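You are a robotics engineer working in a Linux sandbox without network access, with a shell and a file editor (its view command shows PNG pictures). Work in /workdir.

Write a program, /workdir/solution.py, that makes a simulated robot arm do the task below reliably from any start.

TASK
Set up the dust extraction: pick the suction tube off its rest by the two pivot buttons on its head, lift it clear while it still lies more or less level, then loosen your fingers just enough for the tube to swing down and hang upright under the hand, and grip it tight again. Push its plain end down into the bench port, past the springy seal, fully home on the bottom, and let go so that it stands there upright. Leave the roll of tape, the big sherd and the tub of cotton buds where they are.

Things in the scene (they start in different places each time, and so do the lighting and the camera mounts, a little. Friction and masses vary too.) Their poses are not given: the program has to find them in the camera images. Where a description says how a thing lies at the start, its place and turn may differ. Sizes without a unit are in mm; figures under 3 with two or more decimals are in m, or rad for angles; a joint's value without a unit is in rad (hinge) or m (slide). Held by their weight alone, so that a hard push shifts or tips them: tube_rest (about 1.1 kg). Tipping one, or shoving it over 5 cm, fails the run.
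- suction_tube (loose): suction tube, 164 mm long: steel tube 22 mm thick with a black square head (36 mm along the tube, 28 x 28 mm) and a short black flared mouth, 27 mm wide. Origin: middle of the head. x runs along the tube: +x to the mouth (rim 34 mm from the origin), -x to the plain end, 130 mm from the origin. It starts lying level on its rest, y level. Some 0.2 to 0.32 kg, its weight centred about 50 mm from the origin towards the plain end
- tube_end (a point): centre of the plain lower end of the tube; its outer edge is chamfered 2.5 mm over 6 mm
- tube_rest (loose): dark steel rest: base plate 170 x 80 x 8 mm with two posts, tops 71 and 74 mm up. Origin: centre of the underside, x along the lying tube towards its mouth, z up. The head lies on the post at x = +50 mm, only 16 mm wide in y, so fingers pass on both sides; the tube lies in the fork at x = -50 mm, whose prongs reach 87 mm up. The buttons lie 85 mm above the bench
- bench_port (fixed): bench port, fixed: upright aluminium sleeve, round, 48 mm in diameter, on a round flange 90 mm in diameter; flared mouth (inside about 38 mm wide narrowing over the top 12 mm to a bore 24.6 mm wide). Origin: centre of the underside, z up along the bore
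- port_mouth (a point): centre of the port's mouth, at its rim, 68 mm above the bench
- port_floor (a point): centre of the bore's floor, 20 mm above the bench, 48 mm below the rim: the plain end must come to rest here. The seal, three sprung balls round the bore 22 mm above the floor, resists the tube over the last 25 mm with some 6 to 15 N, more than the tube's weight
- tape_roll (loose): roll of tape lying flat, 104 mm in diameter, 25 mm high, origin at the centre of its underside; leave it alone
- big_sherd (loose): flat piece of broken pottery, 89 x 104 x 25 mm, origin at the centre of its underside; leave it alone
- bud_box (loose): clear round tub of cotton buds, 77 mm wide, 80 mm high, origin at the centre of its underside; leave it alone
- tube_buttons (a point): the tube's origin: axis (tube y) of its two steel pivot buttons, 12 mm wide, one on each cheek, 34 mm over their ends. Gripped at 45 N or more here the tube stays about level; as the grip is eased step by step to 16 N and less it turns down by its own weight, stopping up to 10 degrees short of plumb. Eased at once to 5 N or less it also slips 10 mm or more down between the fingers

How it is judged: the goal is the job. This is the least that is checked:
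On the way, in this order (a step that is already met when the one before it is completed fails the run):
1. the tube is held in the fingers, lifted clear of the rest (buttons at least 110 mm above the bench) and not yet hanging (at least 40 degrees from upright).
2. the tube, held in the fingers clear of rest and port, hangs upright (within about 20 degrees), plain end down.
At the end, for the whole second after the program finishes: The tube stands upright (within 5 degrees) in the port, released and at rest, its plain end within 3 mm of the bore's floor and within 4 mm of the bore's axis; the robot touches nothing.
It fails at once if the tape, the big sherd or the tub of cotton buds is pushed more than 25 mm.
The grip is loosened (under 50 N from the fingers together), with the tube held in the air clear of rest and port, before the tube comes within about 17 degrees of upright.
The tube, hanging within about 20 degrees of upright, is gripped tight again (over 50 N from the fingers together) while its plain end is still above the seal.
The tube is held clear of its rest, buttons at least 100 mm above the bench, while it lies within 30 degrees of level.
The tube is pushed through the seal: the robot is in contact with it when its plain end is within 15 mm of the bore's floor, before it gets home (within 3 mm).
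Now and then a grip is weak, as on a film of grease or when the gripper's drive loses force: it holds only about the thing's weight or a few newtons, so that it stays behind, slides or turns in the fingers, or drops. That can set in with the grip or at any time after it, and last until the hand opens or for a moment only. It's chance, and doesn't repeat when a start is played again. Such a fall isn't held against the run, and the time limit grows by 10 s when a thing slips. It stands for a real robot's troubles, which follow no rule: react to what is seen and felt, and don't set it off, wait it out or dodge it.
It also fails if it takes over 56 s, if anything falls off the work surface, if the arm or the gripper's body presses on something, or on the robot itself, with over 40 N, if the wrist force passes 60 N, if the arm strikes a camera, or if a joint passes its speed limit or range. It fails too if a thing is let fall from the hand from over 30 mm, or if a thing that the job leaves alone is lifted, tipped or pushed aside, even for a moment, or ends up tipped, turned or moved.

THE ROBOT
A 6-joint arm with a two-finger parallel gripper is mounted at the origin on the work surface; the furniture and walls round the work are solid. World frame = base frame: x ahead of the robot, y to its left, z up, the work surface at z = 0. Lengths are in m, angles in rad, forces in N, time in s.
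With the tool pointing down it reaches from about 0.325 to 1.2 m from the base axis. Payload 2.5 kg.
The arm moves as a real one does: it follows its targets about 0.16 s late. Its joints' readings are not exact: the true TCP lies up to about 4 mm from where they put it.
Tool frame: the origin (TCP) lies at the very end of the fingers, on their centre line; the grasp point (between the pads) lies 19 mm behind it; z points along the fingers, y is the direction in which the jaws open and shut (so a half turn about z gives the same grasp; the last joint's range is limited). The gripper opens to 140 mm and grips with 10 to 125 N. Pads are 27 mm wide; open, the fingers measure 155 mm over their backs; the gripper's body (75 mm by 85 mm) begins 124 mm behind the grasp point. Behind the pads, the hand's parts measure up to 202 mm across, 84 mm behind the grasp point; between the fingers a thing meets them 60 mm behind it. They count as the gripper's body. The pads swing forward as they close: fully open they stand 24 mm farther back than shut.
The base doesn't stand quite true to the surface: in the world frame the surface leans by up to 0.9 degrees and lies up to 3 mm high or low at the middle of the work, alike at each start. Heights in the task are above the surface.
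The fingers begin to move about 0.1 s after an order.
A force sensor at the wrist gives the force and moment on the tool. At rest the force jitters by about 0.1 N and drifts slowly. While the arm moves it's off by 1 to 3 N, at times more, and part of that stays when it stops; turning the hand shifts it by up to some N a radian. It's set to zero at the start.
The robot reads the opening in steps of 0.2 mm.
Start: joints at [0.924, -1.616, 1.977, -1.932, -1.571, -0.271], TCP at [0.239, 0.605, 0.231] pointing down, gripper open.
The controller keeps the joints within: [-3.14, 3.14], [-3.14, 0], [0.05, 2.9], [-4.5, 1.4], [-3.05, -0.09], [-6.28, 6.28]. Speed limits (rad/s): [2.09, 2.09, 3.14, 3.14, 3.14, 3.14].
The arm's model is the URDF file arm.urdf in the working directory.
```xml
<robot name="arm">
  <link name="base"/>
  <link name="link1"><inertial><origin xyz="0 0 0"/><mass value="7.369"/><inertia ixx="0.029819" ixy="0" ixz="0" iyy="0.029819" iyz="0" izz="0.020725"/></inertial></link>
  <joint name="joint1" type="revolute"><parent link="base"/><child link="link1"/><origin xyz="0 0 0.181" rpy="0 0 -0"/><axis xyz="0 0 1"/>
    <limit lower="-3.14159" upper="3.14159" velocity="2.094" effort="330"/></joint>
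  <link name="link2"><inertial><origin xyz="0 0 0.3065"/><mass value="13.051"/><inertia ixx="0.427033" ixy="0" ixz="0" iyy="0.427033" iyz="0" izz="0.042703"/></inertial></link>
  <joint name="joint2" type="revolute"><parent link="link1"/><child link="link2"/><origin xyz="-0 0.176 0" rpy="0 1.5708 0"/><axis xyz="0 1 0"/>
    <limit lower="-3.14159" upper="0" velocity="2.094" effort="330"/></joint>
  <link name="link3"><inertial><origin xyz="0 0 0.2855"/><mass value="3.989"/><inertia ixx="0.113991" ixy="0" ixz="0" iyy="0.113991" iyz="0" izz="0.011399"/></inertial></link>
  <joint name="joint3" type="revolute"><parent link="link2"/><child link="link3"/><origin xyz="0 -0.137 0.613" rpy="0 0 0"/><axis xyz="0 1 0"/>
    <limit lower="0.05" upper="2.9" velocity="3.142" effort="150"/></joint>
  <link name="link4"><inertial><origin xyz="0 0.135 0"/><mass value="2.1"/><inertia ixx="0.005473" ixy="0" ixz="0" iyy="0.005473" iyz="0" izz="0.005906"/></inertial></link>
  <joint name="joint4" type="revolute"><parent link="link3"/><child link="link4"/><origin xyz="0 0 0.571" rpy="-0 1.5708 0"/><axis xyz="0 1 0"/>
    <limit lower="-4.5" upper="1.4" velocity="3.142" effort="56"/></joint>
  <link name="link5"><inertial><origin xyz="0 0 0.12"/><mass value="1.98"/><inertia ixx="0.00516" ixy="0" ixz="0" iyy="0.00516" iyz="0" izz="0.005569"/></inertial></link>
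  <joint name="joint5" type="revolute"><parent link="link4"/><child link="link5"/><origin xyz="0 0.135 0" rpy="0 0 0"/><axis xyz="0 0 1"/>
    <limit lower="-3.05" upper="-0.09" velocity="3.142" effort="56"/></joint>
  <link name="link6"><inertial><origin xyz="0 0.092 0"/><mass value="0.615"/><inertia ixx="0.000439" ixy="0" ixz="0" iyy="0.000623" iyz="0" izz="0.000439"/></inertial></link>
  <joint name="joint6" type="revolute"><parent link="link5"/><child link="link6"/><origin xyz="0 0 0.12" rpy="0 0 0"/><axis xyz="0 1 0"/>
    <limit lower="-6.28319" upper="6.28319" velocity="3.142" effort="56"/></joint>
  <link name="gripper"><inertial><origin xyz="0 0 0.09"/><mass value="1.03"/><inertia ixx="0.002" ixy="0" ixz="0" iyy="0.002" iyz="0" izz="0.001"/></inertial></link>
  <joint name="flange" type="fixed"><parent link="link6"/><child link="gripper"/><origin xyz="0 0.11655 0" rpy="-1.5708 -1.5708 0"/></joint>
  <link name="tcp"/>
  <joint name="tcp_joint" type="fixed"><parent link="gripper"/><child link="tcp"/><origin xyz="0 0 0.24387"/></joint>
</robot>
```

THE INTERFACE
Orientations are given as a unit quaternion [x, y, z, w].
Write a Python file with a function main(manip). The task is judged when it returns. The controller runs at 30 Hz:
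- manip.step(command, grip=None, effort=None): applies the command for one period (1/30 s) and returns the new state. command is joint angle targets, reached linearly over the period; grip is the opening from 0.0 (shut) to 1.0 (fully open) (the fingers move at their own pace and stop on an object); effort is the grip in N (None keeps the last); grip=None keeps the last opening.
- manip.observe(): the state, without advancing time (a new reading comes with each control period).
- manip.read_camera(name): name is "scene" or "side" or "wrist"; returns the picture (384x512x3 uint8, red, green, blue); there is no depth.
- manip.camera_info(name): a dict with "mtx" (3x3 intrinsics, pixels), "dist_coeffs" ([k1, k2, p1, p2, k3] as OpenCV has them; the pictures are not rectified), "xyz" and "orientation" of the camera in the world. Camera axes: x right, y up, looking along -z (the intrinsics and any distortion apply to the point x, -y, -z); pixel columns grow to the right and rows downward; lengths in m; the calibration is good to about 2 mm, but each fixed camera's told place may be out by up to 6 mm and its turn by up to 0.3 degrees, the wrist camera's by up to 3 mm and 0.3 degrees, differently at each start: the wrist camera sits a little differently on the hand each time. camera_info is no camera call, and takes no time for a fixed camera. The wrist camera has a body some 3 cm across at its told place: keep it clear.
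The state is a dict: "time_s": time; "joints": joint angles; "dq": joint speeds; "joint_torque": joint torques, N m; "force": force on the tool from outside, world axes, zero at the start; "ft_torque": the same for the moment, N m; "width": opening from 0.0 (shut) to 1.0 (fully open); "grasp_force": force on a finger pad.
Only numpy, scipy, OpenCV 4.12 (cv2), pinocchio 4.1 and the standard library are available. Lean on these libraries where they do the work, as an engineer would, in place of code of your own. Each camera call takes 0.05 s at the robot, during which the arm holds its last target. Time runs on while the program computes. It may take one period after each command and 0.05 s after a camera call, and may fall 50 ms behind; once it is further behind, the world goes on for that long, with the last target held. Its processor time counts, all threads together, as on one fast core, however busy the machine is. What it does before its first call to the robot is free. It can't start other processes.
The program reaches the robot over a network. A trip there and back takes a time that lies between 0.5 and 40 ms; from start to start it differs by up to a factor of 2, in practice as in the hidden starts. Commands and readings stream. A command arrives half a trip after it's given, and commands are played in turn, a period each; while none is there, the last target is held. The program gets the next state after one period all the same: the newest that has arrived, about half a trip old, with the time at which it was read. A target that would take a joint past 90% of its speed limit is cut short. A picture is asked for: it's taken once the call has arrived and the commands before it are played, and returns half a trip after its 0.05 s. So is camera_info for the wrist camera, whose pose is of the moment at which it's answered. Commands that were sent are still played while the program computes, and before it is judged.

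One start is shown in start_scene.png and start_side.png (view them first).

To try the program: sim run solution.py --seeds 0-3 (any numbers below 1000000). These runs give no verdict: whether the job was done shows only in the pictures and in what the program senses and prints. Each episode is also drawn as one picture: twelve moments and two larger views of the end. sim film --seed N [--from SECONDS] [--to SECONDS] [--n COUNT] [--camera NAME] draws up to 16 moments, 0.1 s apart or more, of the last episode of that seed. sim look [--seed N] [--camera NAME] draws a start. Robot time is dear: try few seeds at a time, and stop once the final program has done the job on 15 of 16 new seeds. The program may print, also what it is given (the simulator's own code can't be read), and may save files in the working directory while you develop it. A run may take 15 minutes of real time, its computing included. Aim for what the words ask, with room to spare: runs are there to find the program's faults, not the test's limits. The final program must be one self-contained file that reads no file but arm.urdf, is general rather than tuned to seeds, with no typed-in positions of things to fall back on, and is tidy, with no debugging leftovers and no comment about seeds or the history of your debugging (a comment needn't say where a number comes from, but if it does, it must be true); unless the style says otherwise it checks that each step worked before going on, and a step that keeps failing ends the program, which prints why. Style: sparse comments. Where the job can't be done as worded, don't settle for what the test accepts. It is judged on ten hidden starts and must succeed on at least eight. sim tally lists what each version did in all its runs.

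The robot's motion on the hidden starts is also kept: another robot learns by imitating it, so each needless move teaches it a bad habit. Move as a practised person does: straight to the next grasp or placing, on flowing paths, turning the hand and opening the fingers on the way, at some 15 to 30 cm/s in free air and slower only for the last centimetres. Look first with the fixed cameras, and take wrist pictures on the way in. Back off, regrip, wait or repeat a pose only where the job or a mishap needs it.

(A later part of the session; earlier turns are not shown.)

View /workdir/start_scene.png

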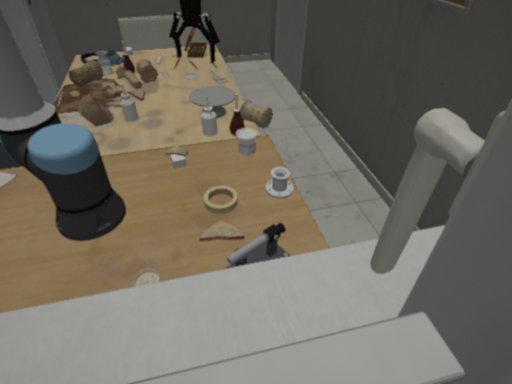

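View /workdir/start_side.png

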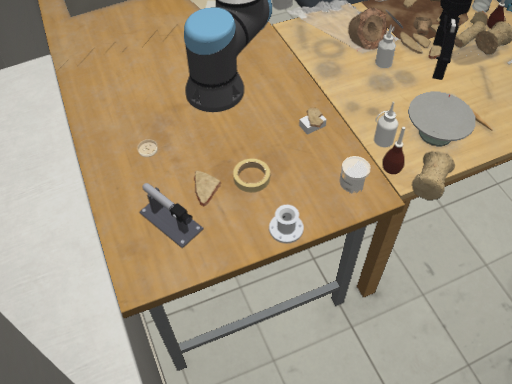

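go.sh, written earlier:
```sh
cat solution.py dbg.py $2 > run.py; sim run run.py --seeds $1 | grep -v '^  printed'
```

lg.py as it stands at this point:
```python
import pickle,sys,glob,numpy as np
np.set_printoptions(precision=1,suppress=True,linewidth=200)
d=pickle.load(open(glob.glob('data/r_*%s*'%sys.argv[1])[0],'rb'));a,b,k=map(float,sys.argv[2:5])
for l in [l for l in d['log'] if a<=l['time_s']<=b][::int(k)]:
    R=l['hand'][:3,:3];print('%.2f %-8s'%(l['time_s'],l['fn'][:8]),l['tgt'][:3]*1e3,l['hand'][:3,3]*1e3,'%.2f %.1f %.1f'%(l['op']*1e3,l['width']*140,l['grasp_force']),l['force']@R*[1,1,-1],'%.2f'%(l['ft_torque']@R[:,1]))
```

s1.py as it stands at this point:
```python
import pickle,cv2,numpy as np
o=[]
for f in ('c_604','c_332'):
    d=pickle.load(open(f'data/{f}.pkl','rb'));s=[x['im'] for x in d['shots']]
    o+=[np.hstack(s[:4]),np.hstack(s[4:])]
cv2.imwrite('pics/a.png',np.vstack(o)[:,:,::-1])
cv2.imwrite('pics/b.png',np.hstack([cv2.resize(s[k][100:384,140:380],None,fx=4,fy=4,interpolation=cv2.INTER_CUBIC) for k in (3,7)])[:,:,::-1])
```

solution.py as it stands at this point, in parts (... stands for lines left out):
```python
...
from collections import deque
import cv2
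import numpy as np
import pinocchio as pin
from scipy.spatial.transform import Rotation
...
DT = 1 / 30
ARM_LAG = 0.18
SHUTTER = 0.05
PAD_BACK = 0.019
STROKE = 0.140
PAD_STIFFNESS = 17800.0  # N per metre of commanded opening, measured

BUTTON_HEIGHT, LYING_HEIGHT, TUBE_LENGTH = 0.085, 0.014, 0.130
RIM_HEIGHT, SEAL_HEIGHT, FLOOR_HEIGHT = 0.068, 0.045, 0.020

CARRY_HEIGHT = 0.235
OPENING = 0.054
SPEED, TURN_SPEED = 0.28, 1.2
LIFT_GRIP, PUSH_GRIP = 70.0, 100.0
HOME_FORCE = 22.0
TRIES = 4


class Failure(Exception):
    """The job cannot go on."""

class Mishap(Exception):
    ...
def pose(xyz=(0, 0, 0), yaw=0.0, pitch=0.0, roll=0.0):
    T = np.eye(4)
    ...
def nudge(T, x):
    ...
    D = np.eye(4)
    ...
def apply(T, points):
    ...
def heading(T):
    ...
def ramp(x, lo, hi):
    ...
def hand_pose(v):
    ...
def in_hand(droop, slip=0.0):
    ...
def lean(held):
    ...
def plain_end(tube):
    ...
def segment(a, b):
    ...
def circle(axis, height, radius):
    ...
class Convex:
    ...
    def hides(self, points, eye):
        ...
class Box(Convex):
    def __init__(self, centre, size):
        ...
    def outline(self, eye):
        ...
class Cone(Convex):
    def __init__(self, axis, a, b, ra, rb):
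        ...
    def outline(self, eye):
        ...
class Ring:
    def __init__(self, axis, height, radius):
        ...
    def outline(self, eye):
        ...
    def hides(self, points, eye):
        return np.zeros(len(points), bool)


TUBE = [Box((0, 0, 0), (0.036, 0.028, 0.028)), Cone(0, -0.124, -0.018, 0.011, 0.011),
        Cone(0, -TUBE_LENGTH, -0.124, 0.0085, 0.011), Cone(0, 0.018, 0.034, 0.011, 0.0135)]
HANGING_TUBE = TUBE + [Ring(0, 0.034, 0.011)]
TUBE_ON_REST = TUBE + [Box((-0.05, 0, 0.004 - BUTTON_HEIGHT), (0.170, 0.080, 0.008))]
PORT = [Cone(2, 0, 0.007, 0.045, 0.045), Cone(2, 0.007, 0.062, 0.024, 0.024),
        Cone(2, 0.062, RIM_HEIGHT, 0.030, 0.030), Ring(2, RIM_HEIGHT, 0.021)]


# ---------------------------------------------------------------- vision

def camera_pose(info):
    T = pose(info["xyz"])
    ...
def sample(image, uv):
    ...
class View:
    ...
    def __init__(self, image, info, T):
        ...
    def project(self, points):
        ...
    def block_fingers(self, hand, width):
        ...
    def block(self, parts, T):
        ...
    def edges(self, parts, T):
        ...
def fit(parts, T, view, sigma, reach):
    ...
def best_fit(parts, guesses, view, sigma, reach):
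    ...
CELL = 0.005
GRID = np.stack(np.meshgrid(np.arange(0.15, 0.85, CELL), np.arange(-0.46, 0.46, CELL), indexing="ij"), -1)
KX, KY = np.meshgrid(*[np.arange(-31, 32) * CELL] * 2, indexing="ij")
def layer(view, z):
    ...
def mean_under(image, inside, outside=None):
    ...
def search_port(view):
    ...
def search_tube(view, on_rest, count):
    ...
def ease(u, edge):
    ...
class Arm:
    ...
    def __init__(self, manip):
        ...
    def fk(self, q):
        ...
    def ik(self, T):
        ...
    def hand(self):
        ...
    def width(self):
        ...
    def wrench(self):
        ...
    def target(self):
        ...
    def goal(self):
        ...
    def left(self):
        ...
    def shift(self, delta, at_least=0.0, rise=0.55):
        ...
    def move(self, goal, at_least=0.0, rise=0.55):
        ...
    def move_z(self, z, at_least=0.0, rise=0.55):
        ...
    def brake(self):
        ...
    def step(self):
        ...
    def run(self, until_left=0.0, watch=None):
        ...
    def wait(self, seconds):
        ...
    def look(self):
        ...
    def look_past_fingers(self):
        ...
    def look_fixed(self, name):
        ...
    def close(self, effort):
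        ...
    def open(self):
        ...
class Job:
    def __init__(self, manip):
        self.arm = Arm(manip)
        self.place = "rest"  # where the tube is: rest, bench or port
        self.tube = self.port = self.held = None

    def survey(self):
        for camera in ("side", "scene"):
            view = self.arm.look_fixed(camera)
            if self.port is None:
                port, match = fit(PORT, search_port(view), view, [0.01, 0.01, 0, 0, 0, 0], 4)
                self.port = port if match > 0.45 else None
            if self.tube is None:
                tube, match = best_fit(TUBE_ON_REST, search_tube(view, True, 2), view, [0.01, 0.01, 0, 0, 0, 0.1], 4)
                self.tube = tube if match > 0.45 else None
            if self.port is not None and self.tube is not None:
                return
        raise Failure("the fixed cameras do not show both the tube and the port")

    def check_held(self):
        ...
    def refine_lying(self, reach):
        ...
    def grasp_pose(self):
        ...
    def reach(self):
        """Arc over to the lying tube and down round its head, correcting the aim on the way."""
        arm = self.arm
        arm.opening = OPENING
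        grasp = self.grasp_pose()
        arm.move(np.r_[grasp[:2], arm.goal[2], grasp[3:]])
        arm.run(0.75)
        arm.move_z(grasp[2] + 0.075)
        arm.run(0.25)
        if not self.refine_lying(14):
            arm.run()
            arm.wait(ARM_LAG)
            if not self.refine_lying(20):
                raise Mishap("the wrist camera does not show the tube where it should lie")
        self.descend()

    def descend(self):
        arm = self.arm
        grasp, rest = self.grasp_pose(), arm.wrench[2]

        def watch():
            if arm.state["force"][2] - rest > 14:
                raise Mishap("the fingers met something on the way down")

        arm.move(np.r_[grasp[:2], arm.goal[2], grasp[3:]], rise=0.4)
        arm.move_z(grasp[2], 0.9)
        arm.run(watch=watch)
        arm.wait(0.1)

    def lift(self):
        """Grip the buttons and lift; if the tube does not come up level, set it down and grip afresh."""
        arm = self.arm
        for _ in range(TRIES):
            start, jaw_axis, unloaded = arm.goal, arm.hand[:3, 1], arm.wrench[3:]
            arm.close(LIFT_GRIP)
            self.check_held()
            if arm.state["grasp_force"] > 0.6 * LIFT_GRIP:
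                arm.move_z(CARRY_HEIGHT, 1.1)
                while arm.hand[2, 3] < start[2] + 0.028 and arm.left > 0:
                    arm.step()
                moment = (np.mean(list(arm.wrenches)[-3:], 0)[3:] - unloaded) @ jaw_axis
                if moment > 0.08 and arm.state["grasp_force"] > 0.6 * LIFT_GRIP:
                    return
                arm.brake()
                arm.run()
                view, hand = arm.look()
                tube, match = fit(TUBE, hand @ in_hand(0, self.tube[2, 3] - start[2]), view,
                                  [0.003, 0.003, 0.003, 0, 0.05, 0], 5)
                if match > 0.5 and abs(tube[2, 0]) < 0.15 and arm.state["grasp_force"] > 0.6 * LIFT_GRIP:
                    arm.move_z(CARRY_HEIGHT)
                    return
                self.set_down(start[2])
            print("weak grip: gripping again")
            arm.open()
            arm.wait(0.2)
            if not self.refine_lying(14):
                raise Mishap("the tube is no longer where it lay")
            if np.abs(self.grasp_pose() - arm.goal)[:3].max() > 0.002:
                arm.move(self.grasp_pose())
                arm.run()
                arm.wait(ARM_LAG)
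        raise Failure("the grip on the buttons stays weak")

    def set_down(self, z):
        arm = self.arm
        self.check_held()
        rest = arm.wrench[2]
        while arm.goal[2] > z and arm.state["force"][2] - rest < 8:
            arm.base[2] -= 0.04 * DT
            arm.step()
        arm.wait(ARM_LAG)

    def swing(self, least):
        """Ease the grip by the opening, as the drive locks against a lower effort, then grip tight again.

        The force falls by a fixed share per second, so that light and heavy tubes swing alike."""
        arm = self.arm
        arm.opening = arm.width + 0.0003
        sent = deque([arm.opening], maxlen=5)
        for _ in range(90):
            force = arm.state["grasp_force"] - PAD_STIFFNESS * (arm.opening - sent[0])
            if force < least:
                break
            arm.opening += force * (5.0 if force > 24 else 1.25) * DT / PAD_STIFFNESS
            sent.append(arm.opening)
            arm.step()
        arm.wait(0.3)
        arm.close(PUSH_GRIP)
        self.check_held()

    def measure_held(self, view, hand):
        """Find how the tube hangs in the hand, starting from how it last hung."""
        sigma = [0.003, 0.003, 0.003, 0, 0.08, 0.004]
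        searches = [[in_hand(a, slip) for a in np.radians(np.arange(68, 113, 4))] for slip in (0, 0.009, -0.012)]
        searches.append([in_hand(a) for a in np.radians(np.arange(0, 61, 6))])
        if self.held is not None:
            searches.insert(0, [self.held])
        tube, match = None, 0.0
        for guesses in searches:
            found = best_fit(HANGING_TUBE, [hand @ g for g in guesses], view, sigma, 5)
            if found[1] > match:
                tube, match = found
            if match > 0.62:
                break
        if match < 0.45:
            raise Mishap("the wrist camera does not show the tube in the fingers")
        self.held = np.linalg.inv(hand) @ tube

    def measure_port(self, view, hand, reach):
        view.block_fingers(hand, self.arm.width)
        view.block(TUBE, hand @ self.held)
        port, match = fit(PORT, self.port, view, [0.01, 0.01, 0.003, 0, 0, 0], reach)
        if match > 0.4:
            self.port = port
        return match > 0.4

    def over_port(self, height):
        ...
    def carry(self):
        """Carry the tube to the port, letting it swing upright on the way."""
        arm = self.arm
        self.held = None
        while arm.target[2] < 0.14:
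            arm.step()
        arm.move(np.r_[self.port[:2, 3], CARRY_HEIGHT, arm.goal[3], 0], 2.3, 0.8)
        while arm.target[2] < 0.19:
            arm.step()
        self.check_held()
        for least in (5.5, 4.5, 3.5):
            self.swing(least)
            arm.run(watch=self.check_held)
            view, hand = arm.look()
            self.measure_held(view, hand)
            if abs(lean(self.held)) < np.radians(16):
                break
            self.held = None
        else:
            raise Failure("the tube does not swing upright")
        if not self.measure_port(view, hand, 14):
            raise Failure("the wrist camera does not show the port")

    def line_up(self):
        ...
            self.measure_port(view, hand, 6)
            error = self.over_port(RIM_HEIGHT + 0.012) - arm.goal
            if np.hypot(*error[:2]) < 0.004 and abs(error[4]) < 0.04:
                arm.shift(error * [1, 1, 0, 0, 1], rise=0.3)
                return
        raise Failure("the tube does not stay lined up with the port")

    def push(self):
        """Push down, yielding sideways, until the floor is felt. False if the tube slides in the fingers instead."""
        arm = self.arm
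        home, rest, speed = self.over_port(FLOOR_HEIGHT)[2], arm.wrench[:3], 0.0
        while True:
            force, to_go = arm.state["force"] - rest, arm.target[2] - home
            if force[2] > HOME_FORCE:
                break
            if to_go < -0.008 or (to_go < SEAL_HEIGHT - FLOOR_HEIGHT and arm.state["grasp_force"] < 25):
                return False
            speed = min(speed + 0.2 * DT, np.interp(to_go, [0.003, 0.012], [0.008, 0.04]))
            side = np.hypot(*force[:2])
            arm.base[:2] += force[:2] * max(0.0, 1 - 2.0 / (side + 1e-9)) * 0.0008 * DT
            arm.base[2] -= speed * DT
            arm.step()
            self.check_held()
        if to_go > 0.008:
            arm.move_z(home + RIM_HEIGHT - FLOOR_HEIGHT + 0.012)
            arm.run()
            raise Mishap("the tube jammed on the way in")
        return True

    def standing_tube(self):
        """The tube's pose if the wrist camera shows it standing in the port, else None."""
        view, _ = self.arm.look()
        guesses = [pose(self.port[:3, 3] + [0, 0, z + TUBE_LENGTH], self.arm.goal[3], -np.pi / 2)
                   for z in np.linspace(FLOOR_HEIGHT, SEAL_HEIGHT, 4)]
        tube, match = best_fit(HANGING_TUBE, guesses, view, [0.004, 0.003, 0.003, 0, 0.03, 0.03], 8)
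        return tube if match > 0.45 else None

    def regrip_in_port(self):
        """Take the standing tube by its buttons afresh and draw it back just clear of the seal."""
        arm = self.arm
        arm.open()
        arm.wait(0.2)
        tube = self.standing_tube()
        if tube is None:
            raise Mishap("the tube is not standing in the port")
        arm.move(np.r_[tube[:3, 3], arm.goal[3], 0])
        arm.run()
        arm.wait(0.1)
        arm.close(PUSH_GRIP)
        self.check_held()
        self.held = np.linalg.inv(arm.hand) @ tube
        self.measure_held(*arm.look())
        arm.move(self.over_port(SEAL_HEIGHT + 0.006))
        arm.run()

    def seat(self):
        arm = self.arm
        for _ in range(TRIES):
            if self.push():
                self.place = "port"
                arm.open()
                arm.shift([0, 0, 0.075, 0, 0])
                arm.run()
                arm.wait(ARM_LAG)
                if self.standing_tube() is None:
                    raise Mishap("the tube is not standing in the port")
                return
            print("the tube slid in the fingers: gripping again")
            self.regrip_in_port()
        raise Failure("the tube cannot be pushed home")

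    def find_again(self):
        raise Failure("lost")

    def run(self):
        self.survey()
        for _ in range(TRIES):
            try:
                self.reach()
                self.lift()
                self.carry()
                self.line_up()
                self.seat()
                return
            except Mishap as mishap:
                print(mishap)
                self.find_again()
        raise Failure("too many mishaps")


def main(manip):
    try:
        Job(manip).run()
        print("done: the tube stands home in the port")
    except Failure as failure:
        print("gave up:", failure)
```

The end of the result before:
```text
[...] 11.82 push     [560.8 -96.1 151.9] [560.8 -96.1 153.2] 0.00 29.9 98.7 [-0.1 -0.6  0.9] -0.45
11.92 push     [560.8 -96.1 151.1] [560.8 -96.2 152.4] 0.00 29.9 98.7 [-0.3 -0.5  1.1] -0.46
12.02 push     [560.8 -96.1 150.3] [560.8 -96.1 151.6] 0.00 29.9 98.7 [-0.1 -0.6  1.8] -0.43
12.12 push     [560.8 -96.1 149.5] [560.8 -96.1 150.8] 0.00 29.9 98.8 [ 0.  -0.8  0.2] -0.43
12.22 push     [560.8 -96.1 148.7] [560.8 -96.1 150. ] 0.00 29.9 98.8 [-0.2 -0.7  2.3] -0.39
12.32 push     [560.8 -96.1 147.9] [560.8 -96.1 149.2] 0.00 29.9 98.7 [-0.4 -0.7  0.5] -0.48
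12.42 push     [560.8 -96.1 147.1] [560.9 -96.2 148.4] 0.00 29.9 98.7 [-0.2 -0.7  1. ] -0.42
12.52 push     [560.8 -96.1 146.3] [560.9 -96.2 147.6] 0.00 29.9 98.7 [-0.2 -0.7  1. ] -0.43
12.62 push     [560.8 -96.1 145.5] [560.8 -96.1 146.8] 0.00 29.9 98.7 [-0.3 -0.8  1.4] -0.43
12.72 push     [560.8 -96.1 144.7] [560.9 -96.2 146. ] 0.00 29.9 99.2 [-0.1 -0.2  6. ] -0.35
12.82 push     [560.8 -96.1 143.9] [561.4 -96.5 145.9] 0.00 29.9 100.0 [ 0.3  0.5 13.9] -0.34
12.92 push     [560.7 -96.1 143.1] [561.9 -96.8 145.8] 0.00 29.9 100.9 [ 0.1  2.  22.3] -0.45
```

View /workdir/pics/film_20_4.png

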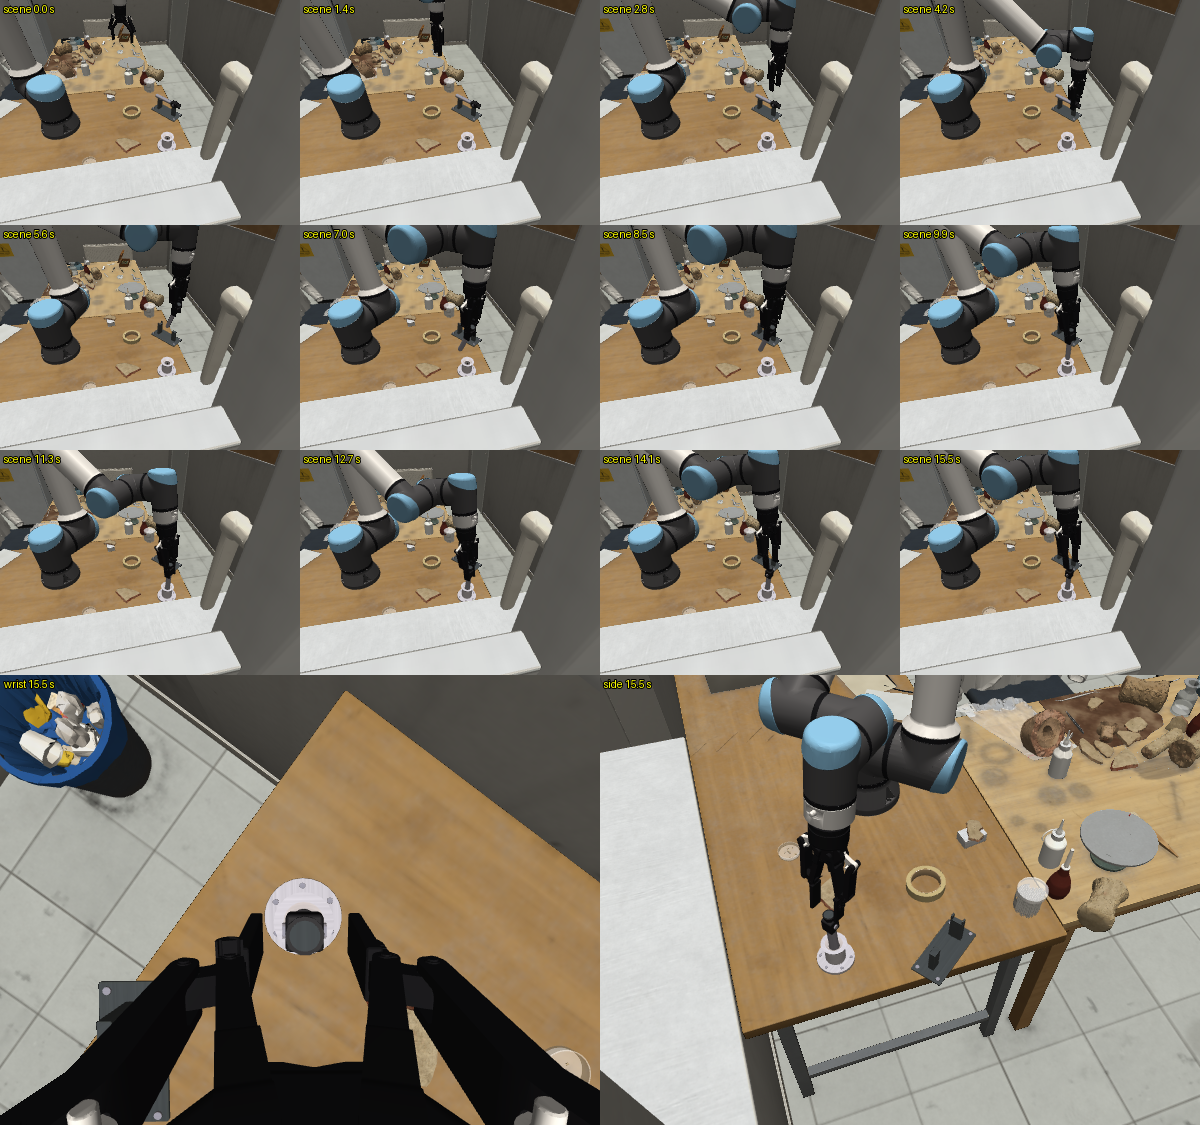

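```bash
cd /workdir; python - <<'E'
s=open('solution.py').read()
def between(a,b,new):
    global s
    i=s.index(a);j=s.index(b,i);s=s[:i]+new+s[j:]
def rep(a,b):
    global s
    assert s.count(a)==1,a
    s=s.replace(a,b)
rep("BUTTON_HEIGHT, LYING_HEIGHT, TUBE_LENGTH = 0.085, 0.014, 0.130","BUTTON_HEIGHT, BUTTON_SPAN, LYING_HEIGHT, TUBE_LENGTH = 0.085, 0.034, 0.014, 0.130")
rep("HOME_FORCE = 22.0","HOME_FORCE, JAM_FORCE = 22.0, 28.0")
rep('''        self.place = "rest"  # where the tube is: rest, bench or port''','''        self.place = "rest"  # where the tube is: rest, bench, hand or port''')
between("    def lift(self):","    def set_down",'''    def lift(self):
        """Grip the buttons and lift; if the tube does not come up level, set it down and grip afresh."""
        arm = self.arm
        for _ in range(TRIES):
            start, unloaded = arm.goal[2], arm.wrench[3:]
            arm.close(LIFT_GRIP)
            self.check_held()
            if arm.state["grasp_force"] > 0.6 * LIFT_GRIP:
                arm.move_z(CARRY_HEIGHT, rise=0.65)
                if self.feels_level(start, unloaded):
                    return
                arm.brake()
                arm.run()
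                self.check_held()
                view, hand = arm.look()
                tube, match = fit(TUBE, hand @ in_hand(0, start - self.tube[2, 3]), view,
                                  [0.003, 0.003, 0.003, 0, 0.05, 0], 5)
                if match > 0.5 and abs(tube[2, 0]) < 0.1 and arm.state["grasp_force"] > 0.6 * LIFT_GRIP:
                    arm.move_z(CARRY_HEIGHT)
                    return
                self.set_down(start)
            print("weak grip: gripping again")
            arm.open()
            arm.wait(0.2)
            if not self.refine_lying(14):
                raise Mishap("the tube is no longer where it lay")
            if np.abs(self.grasp_pose() - arm.goal)[:3].max() > 0.002:
                arm.move(self.grasp_pose())
                arm.run()
                arm.wait(ARM_LAG)
        raise Failure("the grip on the buttons stays weak")

    def feels_level(self, start, unloaded):
        """Whether the wrist takes the moment of a level tube over the first centimetres of the lift."""
        arm = self.arm
        while arm.hand[2, 3] < start + 0.018:
            arm.step()
            moment = (np.mean(list(arm.wrenches)[-2:], 0)[3:] - unloaded) @ arm.hand[:3, 1]
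            if arm.hand[2, 3] > start + 0.006 and moment < 0.05:
                return False
        return True

''')
between("    def set_down","    def swing",'''    def set_down(self, z):
        arm = self.arm
        arm.wait(ARM_LAG)
        rest = arm.wrench[2]
        arm.move_z(z, 1.3, 0.4)
        while arm.left > 0 and arm.state["force"][2] - rest < 8:
            arm.step()
        arm.brake()
        arm.run()

''')
between("        arm.opening = arm.width + 0.0003","        arm.wait(0.3)",'''        arm.opening = BUTTON_SPAN - 24 / PAD_STIFFNESS
        arm.wait(0.2)
        sent = deque([arm.opening], maxlen=5)
        for _ in range(90):
            force = arm.state["grasp_force"] - PAD_STIFFNESS * (arm.opening - sent[0])
            if force < least:
                break
            arm.opening += 1.25 * min(force, 30) * DT / PAD_STIFFNESS
            sent.append(arm.opening)
            arm.step()
''')
rep('''for slip in (0, 0.009, -0.012)]''','''
                    for slip in (0.002, 0.010, 0.018, 0.027, 0.036, -0.010)]''')
s=s.replace("4))] \n","4))]\n")
between("    def push(self):","    def standing_tube",'''    def push(self):
        """Push down, yielding sideways, until the floor is felt. False if the tube slides in the fingers instead."""
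        arm = self.arm
        home, rest = self.over_port(FLOOR_HEIGHT)[2], arm.wrench[:3]
        speed, in_seal = 0.0, False
        while True:
            force, to_go = arm.state["force"] - rest, arm.target[2] - home
            if force[2] > (HOME_FORCE if to_go < 0.008 else JAM_FORCE):
                break
            if to_go < -0.012 or (to_go < 0.016 and arm.state["grasp_force"] < 25):
                return False
            in_seal = in_seal or to_go < 0.010 or arm.wrench[2] - rest[2] > 2.0
            speed += np.clip((0.012 if in_seal else 0.04) - speed, -0.2 * DT, 0.2 * DT)
            side = np.hypot(*force[:2])
            arm.base[:2] += force[:2] * max(0.0, 1 - 2.0 / (side + 1e-9)) * 0.0008 * DT
            arm.base[2] -= speed * DT
            arm.step()
            self.check_held()
        if to_go > 0.008:
            arm.shift([0, 0, 0.002, 0, 0], rise=0.1)
            arm.run()
            self.measure_held(*arm.look())
            if arm.goal[2] - self.over_port(FLOOR_HEIGHT)[2] > 0.008:
                arm.move_z(self.over_port(RIM_HEIGHT + 0.012)[2])
                arm.run()
                raise Mishap("the tube jammed on the way in")
        return True

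''')
between("    def standing_tube","def main",'''    def standing_tube(self):
        """The tube's pose if the wrist camera shows it standing in the port, else None."""
        view, _ = self.arm.look()
        guesses = [pose(self.port[:3, 3] + [0, 0, z + TUBE_LENGTH], self.arm.goal[3], -np.pi / 2)
                   for z in np.linspace(FLOOR_HEIGHT, SEAL_HEIGHT, 4)]
        tube, match = best_fit(HANGING_TUBE, guesses, view, [0.004, 0.003, 0.003, 0.1, 0.03, 0.03], 8)
        return tube if match > 0.45 else None

    def regrip_in_port(self):
        """Take the standing tube by its buttons afresh and draw it back just clear of the seal."""
        arm = self.arm
        arm.move(np.r_[self.tube[:3, 3], arm.goal[3], 0], 0.8)
        arm.run()
        arm.wait(0.1)
        arm.close(PUSH_GRIP)
        self.check_held()
        self.place, self.held = "hand", np.linalg.inv(arm.hand) @ self.tube
        self.measure_held(*arm.look())
        arm.move(self.over_port(SEAL_HEIGHT + 0.006))
        arm.run()

    def seat(self):
        arm = self.arm
        home = self.push()
        self.place = "port"
        arm.open()
        if not home:
            raise Mishap("the tube slid in the fingers")
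        arm.shift([0, 0, 0.075, 0, 0])
        arm.run()
        if self.standing_tube() is None:
            raise Mishap("the tube is not standing in the port")

    def fallen_tube(self):
        """The tube's pose if a camera shows it lying on the bench, else None."""
        for look in (self.arm.look_past_fingers, lambda: self.arm.look_fixed("side")):
            view = look()
            tube, match = best_fit(TUBE, search_tube(view, False, 3), view, [0.01, 0.01, 0.003, 0, 0.05, 0.1], 6)
            if match > 0.6:
                return tube
        return None

    def find_again(self):
        """After a mishap, work out where the tube is now."""
        arm = self.arm
        arm.brake()
        arm.run()
        if self.place == "hand" and arm.width > 0.018:
            return
        arm.open()
        arm.wait(0.3)
        if np.linalg.norm(arm.goal[:2] - self.port[:2, 3]) < 0.05:
            tube = self.standing_tube()
            if tube is not None:
                self.place, self.tube = "port", tube
                return
        if self.place != "port" and np.linalg.norm(arm.goal[:2] - self.tube[:2, 3]) < 0.03:
            self.place = "rest" if self.tube[2, 3] > 0.06 else "bench"
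            if arm.goal[2] < self.tube[2, 3] + 0.05:
                arm.move_z(self.tube[2, 3] + 0.075)
                arm.run()
            if self.refine_lying(20):
                return
        arm.move_z(CARRY_HEIGHT + 0.015)
        arm.run()
        yaw = arm.goal[3]
        for step_aside in ([-0.10 * np.cos(yaw), -0.10 * np.sin(yaw), 0.08], [-0.05, 0.2, 0], None):
            tube = self.fallen_tube()
            if tube is not None:
                self.place, self.tube = "bench", tube
                return
            if step_aside:
                arm.shift([*step_aside, 0, 0])
                arm.run()
        raise Failure("the tube is nowhere to be seen")

    def run(self):
        self.survey()
        for _ in range(TRIES):
            try:
                if self.place in ("rest", "bench"):
                    self.reach()
                    self.lift()
                    self.place = "hand"
                    self.carry()
                if self.place == "port":
                    self.regrip_in_port()
                else:
                    self.line_up()
                self.seat()
                return
            except Mishap as mishap:
                print(mishap)
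                self.find_again()
        raise Failure("too many mishaps")


''')
rep('''        arm.move(np.r_[grasp[:2], arm.goal[2], grasp[3:]])
        arm.run(0.75)
        arm.move_z(grasp[2] + 0.075)
        arm.run(0.25)
        if not self.refine_lying(14):
            arm.run()
            arm.wait(ARM_LAG)
            if not self.refine_lying(20):
                raise Mishap("the wrist camera does not show the tube where it should lie")
        self.descend()
''','''        hover = np.r_[grasp[:2], max(grasp[2] + 0.075, 0.13), grasp[3:]]
        if np.linalg.norm(hover[:2] - arm.goal[:2]) > 0.02 or arm.goal[2] > hover[2] + 0.02:
            arm.move(np.r_[hover[:2], arm.goal[2], hover[3:]])
            arm.run(0.75)
            arm.move(hover)
            arm.run(0.25)
        if not self.refine_lying(14):
            arm.run()
            arm.wait(ARM_LAG)
            if not self.refine_lying(20):
                raise Mishap("the wrist camera does not show the tube where it should lie")
        self.descend()
''')
rep('''        if match < 0.45:
            raise Mishap("the wrist camera does not show the tube in the fingers")''','''        if match < 0.45:
            self.check_held()
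            raise Failure("the wrist camera does not show the tube in the fingers")''')
rep('''        self.held = None
        while arm.target[2] < 0.14:''','''        self.held = None
        if self.tube[2, 3] > 0.06:
            self.port[2, 3] = self.tube[2, 3] - BUTTON_HEIGHT
        while arm.target[2] < 0.14:''')
rep("[0.01, 0.01, 0.003, 0, 0, 0], reach)\n        if match > 0.4:\n            self.port = port\n        return match > 0.4","[0.01, 0.01, 0.003, 0, 0, 0], reach)\n        if match > 0.33:\n            self.port = port\n        return match > 0.33")
rep("        arm.run(watch=watch)\n        arm.wait(0.1)","        arm.run(watch=watch)")
open('solution.py','w').write(s)
E
cat > ov.py <<'E'
from solution import *
import solution,pickle,glob,sys
rows=[]
for n in sys.argv[1:]:
    d=pickle.load(open(glob.glob('data/r_*%s*'%n)[0],'rb'));o=[]
    for k,s in enumerate(d['shots']):
        F=[f for f in d['fits'] if f[0]==k]
        if k==0 or not F:continue
        v=View(s['im'],s['info'],s['T']);P=[];txt=''
        for name,col in (('TUBE',(255,0,0)),('HANGING_TUBE',(255,0,0)),('TUBE_ON_REST',(0,255,255)),('PORT',(0,200,0))):
            G=[f for f in F if f[1]==name]
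            if G:
                f=max(G,key=lambda f:f[4]);v.clear=f[5];P+=[(p,col) for p in v.edges(getattr(solution,name),f[3])[1]];txt+=' %.2f'%f[4]
        if not P: continue
        h=70;z=3;uv=np.array([p for p,_ in P]);c=np.clip(((uv.min(0)+uv.max(0))/2).astype(int)-h,0,[512-2*h,384-2*h])
        im=cv2.resize(s['im'][c[1]:c[1]+2*h,c[0]:c[0]+2*h],None,fx=z,fy=z,interpolation=cv2.INTER_CUBIC)
        for p,col in P: cv2.circle(im,tuple(((p-c+.5)*z-.5).round().astype(int).tolist()),1,col,-1)
        cv2.putText(im,'%s %.1f'%(n,s['t'])+txt,(5,20),0,.6,(0,0,255),2);o.append(im)
    rows+=o
rows+=[rows[0]*0]*(-len(rows)%4)
cv2.imwrite('pics/a.png',np.vstack([np.hstack(rows[i:i+4]) for i in range(0,len(rows),4)])[:,:,::-1])
E
python ov.py _1560 _1561; bash go.sh 5-10
```

View /workdir/pics/a.png

```text
seed 5: ran (14.09 s, 0.19 s of it while the program computed)
  peaks (forces smoothed over 0.04 s; joint_speed as a share of its limit): {'wrist_N': 34.01, 'joint_speed': 0.33}
    0.00 survey [ 530.9 -249.2   85. ] -37 port [545.1 198.1   0. ] m=0.77/3
    3.92 refine_lying [ 534.2 -250.4   80.1] -36.8 m=0.80/2
    8.15 measure_held [-0.6  0.9  4. ] lean 0.7 m=0.83/12
    8.15 measure_port [551.5 196.5  -2.5] m=0.57/1
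    8.97 measure_held [-1.   0.9  4.9] lean 0.8 m=0.82/1
    8.97 measure_port [551.5 196.5  -1.2] m=0.61/1
    11.70 push True tip-floor [ 0.9 -0.1 -6.8] F [-5.4 -2.3 23.5] m=0.00/0
    12.79 standing_tube tip-floor [ 1.3 -1.6 -2.7] tilt [0.2 0.4] m=0.59/4
    done: the tube stands home in the port
    data/r_1799213733_1652.pkl
seed 6: ran (12.83 s, 0.2 s of it while the program computed)
  peaks (forces smoothed over 0.04 s; joint_speed as a share of its limit): {'wrist_N': 30.29, 'joint_speed': 0.25}
    0.00 survey [588.9 137.8  85. ] -12 port [ 600.  -146.9    0. ] m=0.86/3
    2.78 refine_lying [582.7 132.7  83.4] -11.5 m=0.75/2
    6.88 measure_held [-1.   1.   4.1] lean -1.8 m=0.83/12
    6.88 measure_port [ 599.9 -151.9    1.6] m=0.63/1
    7.70 measure_held [-1.3  1.   4.6] lean -1.9 m=0.79/1
    7.70 measure_port [ 600.1 -151.8    2.9] m=0.60/1
    10.43 push True tip-floor [ 1.1 -0.5 -6.2] F [-3.1  2.2 22.3] m=0.00/0
    11.53 standing_tube tip-floor [ 2.8 -0.9 -4.2] tilt [-0.3  0. ] m=0.62/4
    done: the tube stands home in the port
    data/r_1799213732_1653.pkl
seed 7: stopped at 6.42 s: the force at the wrist passed 60 N (6.42 s, 0.14 s of it while the program computed)
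  peaks (forces smoothed over 0.04 s; joint_speed as a share of its limit): {'wrist_N': 64.03, 'joint_speed': 0.31}
    0.00 survey [ 558.  -188.8   85. ] -54 port [535.8 211.1   0. ] m=0.79/3
    3.77 refine_lying [ 560.5 -189.7   81. ] -53.9 m=0.84/2
    data/r_1799213733_1655.pkl
seed 8: ran (12.57 s, 0.21 s of it while the program computed)
  peaks (forces smoothed over 0.04 s; joint_speed as a share of its limit): {'wrist_N': 32.21, 'joint_speed': 0.23}
    0.00 survey [570.3 237.7  85. ] 26 port [ 540.3 -104.3    0. ] m=0.83/3
    2.48 refine_lying [570.  241.7  79.4] 26.3 m=0.81/2
    6.62 measure_held [-1.9 -0.8  2.6] lean 0.9 m=0.83/12
    6.62 measure_port [544.8 -99.8  -0.7] m=0.60/1
    7.44 measure_held [-2.1 -0.8  2.9] lean 0.8 m=0.81/1
    7.44 measure_port [545.  -99.4   1.3] m=0.66/1
    10.18 push True tip-floor [ 0.5 -0.2 -7.3] F [-5.4  4.  20.1] m=0.00/0
    11.27 standing_tube tip-floor [ 1.6  2.  -4. ] tilt [ 0.1 -0.4] m=0.62/4
    done: the tube stands home in the port
    data/r_1799213732_1657.pkl
seed 9: ran (13.66 s, 0.22 s of it while the program computed)
  peaks (forces smoothed over 0.04 s; joint_speed as a share of its limit): {'wrist_N': 27.15, 'joint_speed': 0.32}
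    0.00 survey [ 537.  -193.9   85. ] -4 port [519.7 165.5   0. ] m=0.81/3
    3.78 refine_lying [ 537.8 -196.    82. ] -4.4 m=0.86/2
    7.88 measure_held [-1.6  1.3  2.7] lean -3.5 m=0.80/12
    7.88 measure_port [524.7 163.9  -1.6] m=0.64/1
    8.69 measure_held [-1.8  1.4  3.4] lean -3.4 m=0.77/1
    8.69 measure_port [524.8 163.8  -0.8] m=0.62/1
    11.26 push True tip-floor [ 1.  -0.  -4.1] F [-3.5 -0.4 18.9] m=0.00/0
    12.36 standing_tube tip-floor [ 3.7 -0.4 -3.7] tilt [-0.5  0.2] m=0.60/4
    done: the tube stands home in the port
    data/r_1799213749_1693.pkl
seed 10: ran (12.78 s, 0.23 s of it while the program computed)
  peaks (forces smoothed over 0.04 s; joint_speed as a share of its limit): {'wrist_N': 28.24, 'joint_speed': 0.25}
    0.00 survey [598.7 104.3  85. ] -32 port [ 566.7 -183.2    0. ] m=0.81/3
    2.97 refine_lying [601.3 101.6  80.2] -32.4 m=0.79/2
    7.06 measure_held [-0.3 -2.   3.2] lean -5.0 m=0.76/12
    7.06 measure_port [ 572.  -184.8   -3.4] m=0.71/1
    7.88 measure_held [-0.4 -2.   3.7] lean -5.0 m=0.74/1
    7.88 measure_port [ 572.6 -185.1   -2.7] m=0.72/1
    10.38 push True tip-floor [ 1.1 -0.7 -3.6] F [-2.5  2.  20.6] m=0.00/0
    11.48 standing_tube tip-floor [-2.2  0.7 -1.9] tilt [ 0.5 -0.1] m=0.64/4
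    done: the tube stands home in the port
    data/r_1799213748_1696.pkl
seed 5 drawn, picture: /workdir/pics/film_26_5.png
seed 6 drawn, picture: /workdir/pics/film_26_6.png
seed 7 drawn, picture: /workdir/pics/film_26_7.png
seed 8 drawn, picture: /workdir/pics/film_26_8.png
seed 9 drawn, picture: /workdir/pics/film_26_9.png
seed 10 drawn, picture: /workdir/pics/film_26_10.png
6 run
```

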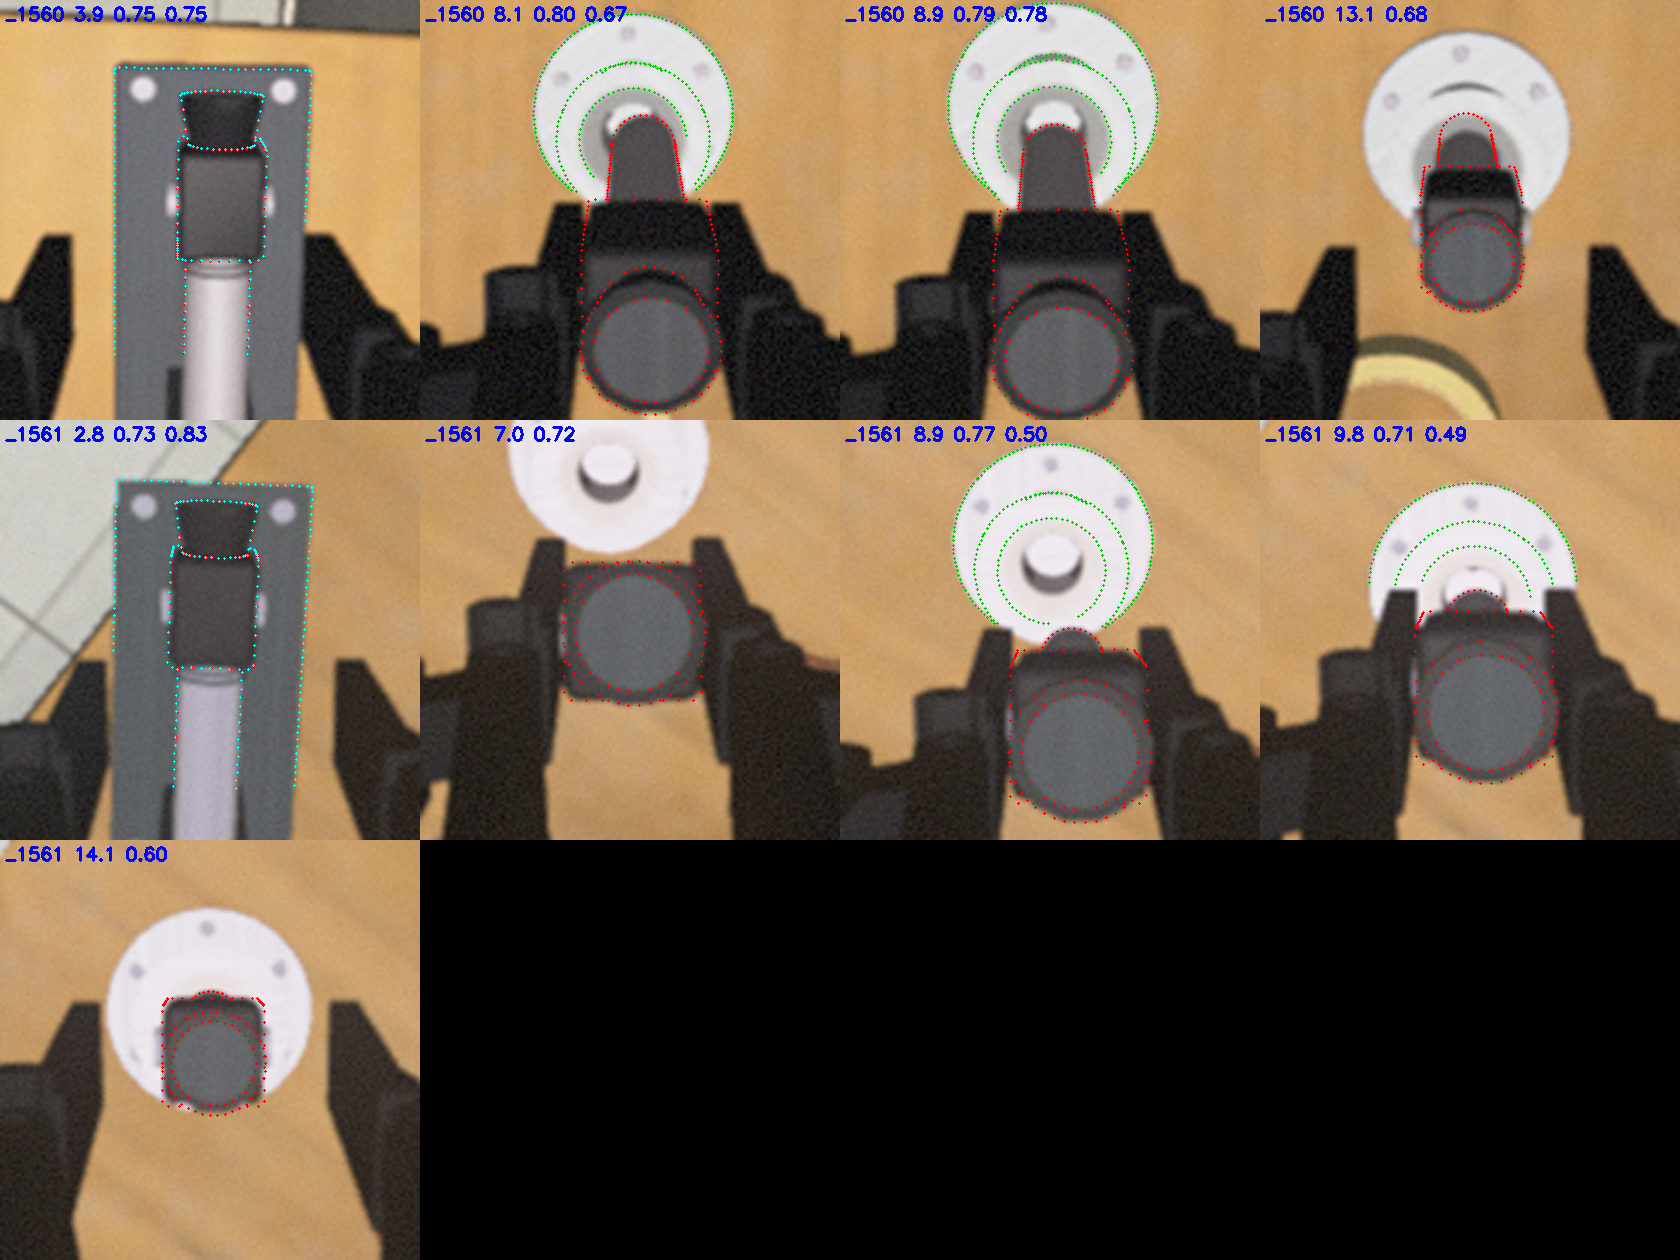

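```bash
cd /workdir; python lg.py _1655 4.7 7 1; sim film --seed 7 --from 4.9 --to 6.4 --n 12 --camera wrist
```

```text
4.70 lift     [ 560.5 -189.7   81. ] [ 560.3 -189.6   84.1] 0.00 54.1 0.0 [ 0.4  0.5 -0.4] 0.01
4.73 lift     [ 560.5 -189.7   81. ] [ 560.3 -189.6   83.1] 0.00 54.1 0.0 [ 0.1  0.4 -0. ] 0.02
4.77 lift     [ 560.5 -189.7   81. ] [ 560.3 -189.6   82.4] 0.00 54.1 0.0 [-0.2  0.5 -0.2] 0.01
4.80 lift     [ 560.5 -189.7   81. ] [ 560.3 -189.6   81.9] 0.00 50.0 0.0 [0.  0.7 0.1] 0.02
4.83 lift     [ 560.5 -189.7   81. ] [ 560.4 -189.7   81.6] 0.00 42.0 0.0 [0.1 0.6 0.1] 0.02
4.87 lift     [ 560.5 -189.7   81. ] [ 560.4 -189.7   81.4] 0.00 33.8 2.1 [-0.5  0.8  1.8] -0.06
4.90 lift     [ 560.5 -189.7   81. ] [ 560.7 -189.9   81.7] 0.00 31.0 68.6 [-0.7  0.4  7.5] -0.48
4.93 lift     [ 560.5 -189.7   81. ] [ 560.8 -189.9   81.6] 0.00 31.0 68.9 [-2.4  1.5 10.5] -0.95
4.97 lift     [ 560.5 -189.7   81. ] [ 560.8 -189.9   81.6] 0.00 31.0 69.0 [-2.6  1.3 10.7] -0.96
5.00 feels_le [ 560.5 -189.7   81. ] [ 560.9 -190.    81.6] 0.00 31.0 69.0 [-2.7  1.3 10.9] -0.99
5.03 feels_le [ 560.5 -189.7   81.2] [ 560.9 -190.    81.6] 0.00 31.0 69.0 [-2.7  1.3 10.9] -0.98
5.07 feels_le [ 560.5 -189.7   81.6] [ 560.9 -190.    81.6] 0.00 31.0 69.0 [1.  0.2 4.7] 0.36
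5.10 feels_le [ 560.5 -189.7   82.4] [ 560.9 -190.    81.6] 0.00 31.0 68.9 [0.4 0.1 4.8] 0.14
5.13 feels_le [ 560.5 -189.7   83.6] [ 560.8 -189.9   81.6] 0.00 32.3 37.0 [ 0.8  0.7 -0.7] 0.15
5.17 feels_le [ 560.5 -189.7   85.5] [ 560.5 -189.8   81.6] 0.00 33.5 12.1 [ 0.3  0.7 -1.4] 0.04
5.20 feels_le [ 560.5 -189.7   87.9] [ 560.4 -189.7   82. ] 0.00 33.7 6.1 [ 0.3  0.9 -1. ] 0.04
5.23 feels_le [ 560.5 -189.7   91.1] [ 560.3 -189.6   82.7] 0.00 33.7 5.3 [ 0.2  0.4 -1.1] 0.02
5.27 feels_le [ 560.5 -189.7   95. ] [ 560.3 -189.6   83.9] 0.00 33.8 5.0 [ 0.3  0.3 -1. ] 0.01
5.30 feels_le [ 560.5 -189.7   99.7] [ 560.3 -189.6   85.5] 0.00 33.8 4.8 [ 0.4  0.9 -1.6] 0.01
5.33 feels_le [ 560.5 -189.7  105. ] [ 560.3 -189.6   87.8] 0.00 33.8 4.6 [ 0.1  0.8 -1.7] 0.00
5.37 lift     [ 560.5 -189.7  111. ] [ 560.2 -189.6   90.6] 0.00 33.8 4.4 [ 0.5  0.5 -1.7] 0.00
5.40 lift     [ 560.5 -189.7  116.5] [ 560.2 -189.6   94.1] 0.00 33.8 4.1 [ 0.4  0.3 -1.8] 0.00
5.43 lift     [ 560.5 -189.7  121.1] [ 560.3 -189.6   98.2] 0.00 33.8 3.8 [ 0.   0.5 -1.4] 0.01
5.47 lift     [ 560.5 -189.7  124.4] [ 560.3 -189.6  102.8] 0.00 33.7 3.4 [ 0.2  0.1 -0.8] 0.00
5.50 lift     [ 560.5 -189.7  126.5] [ 560.4 -189.7  107.6] 0.00 33.7 2.4 [0.  0.6 0.1] 0.01
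5.53 lift     [ 560.5 -189.7  127.6] [ 560.6 -189.8  112.2] 0.00 30.4 0.0 [-0.1  0.6  1.2] 0.01
5.57 lift     [ 560.5 -189.7  127.8] [ 560.7 -189.8  116.2] 0.00 27.2 10.9 [-0.2  0.3 -0.8] -0.05
5.60 lift     [ 560.5 -189.7  127.8] [ 560.7 -189.9  119.6] 0.00 27.5 6.0 [ 0.1  0.4 -0.3] -0.02
5.69 set_down [ 560.5 -189.7  127.8] [ 560.8 -189.9  125.1] 0.00 5.1 0.0 [0.5 0.4 0.3] 0.02
5.72 set_down [ 560.5 -189.7  127.8] [ 560.7 -189.9  126.1] 0.00 0.5 0.0 [0.  0.6 0.4] 0.01
5.76 set_down [ 560.5 -189.7  127.8] [ 560.7 -189.8  126.7] 0.00 0.0 0.0 [0.1 0.5 0.3] 0.01
5.79 set_down [ 560.5 -189.7  127.8] [ 560.6 -189.8  127.1] 0.00 0.0 0.0 [0.1 0.6 0.2] -0.01
5.83 set_down [ 560.5 -189.7  127.8] [ 560.6 -189.8  127.4] 0.00 0.0 0.0 [0.  0.7 0.1] 0.01
5.86 set_down [ 560.5 -189.7  127.8] [ 560.5 -189.8  127.5] 0.00 0.0 0.0 [0.  0.5 0.2] 0.01
5.89 set_down [ 560.5 -189.7  127.8] [ 560.5 -189.8  127.7] 0.00 0.0 0.0 [ 0.1  0.5 -0. ] 0.01
5.92 set_down [ 560.5 -189.7  127.6] [ 560.5 -189.7  127.7] 0.00 0.0 0.0 [ 0.2  0.4 -0.1] 0.01
5.96 set_down [ 560.5 -189.7  127.2] [ 560.5 -189.7  127.7] 0.00 0.0 0.0 [0.1 0.5 0. ] 0.01
5.99 set_down [ 560.5 -189.7  126.7] [ 560.5 -189.7  127.7] 0.00 0.0 0.0 [0.2 0.5 0. ] 0.02
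6.03 set_down [ 560.5 -189.7  126. ] [ 560.5 -189.7  127.6] 0.00 0.0 0.0 [0.1 0.4 0.1] 0.00
6.06 set_down [ 560.5 -189.7  125. ] [ 560.5 -189.7  127.4] 0.00 0.0 0.0 [ 0.1  0.5 -0. ] 0.01
6.09 set_down [ 560.5 -189.7  123.8] [ 560.5 -189.7  127.1] 0.00 0.0 0.0 [0.2 0.5 0.1] 0.01
6.12 set_down [ 560.5 -189.7  122.4] [ 560.5 -189.7  126.6] 0.00 0.0 0.0 [0.2 0.5 0.1] 0.01
6.16 set_down [ 560.5 -189.7  120.8] [ 560.5 -189.7  126. ] 0.00 0.0 0.0 [0.2 0.4 0.3] 0.01
6.19 set_down [ 560.5 -189.7  119.2] [ 560.5 -189.8  125.1] 0.00 0.0 0.0 [0.1 0.5 0.3] 0.00
6.22 set_down [ 560.5 -189.7  117.4] [ 560.6 -189.8  124.1] 0.00 0.0 0.0 [-0.1  0.6  0.3] 0.01
6.26 set_down [ 560.5 -189.7  115.7] [ 560.6 -189.8  122.8] 0.00 0.0 0.0 [-0.   0.4  0.6] 0.01
6.29 set_down [ 560.5 -189.7  114. ] [ 560.5 -189.8  121.5] 0.00 0.0 0.0 [-0.2  0.9  0.6] 0.02
6.33 set_down [ 560.5 -189.7  112.2] [ 560.5 -189.8  120. ] 0.00 0.0 0.0 [0.1 0.6 0.4] 0.01
6.36 set_down [ 560.5 -189.7  110.5] [ 561. -190.  119.] 0.00 0.0 21.3 [-8.4  1.7 45.1] -3.21
6.39 set_down [ 560.5 -189.7  108.8] [ 562.  -190.6  118.7] 0.00 0.0 34.2 [-15.8   2.9  68.6] -5.96
picture: /workdir/pics/part_0_7.png
```

View /workdir/pics/part_0_7.png

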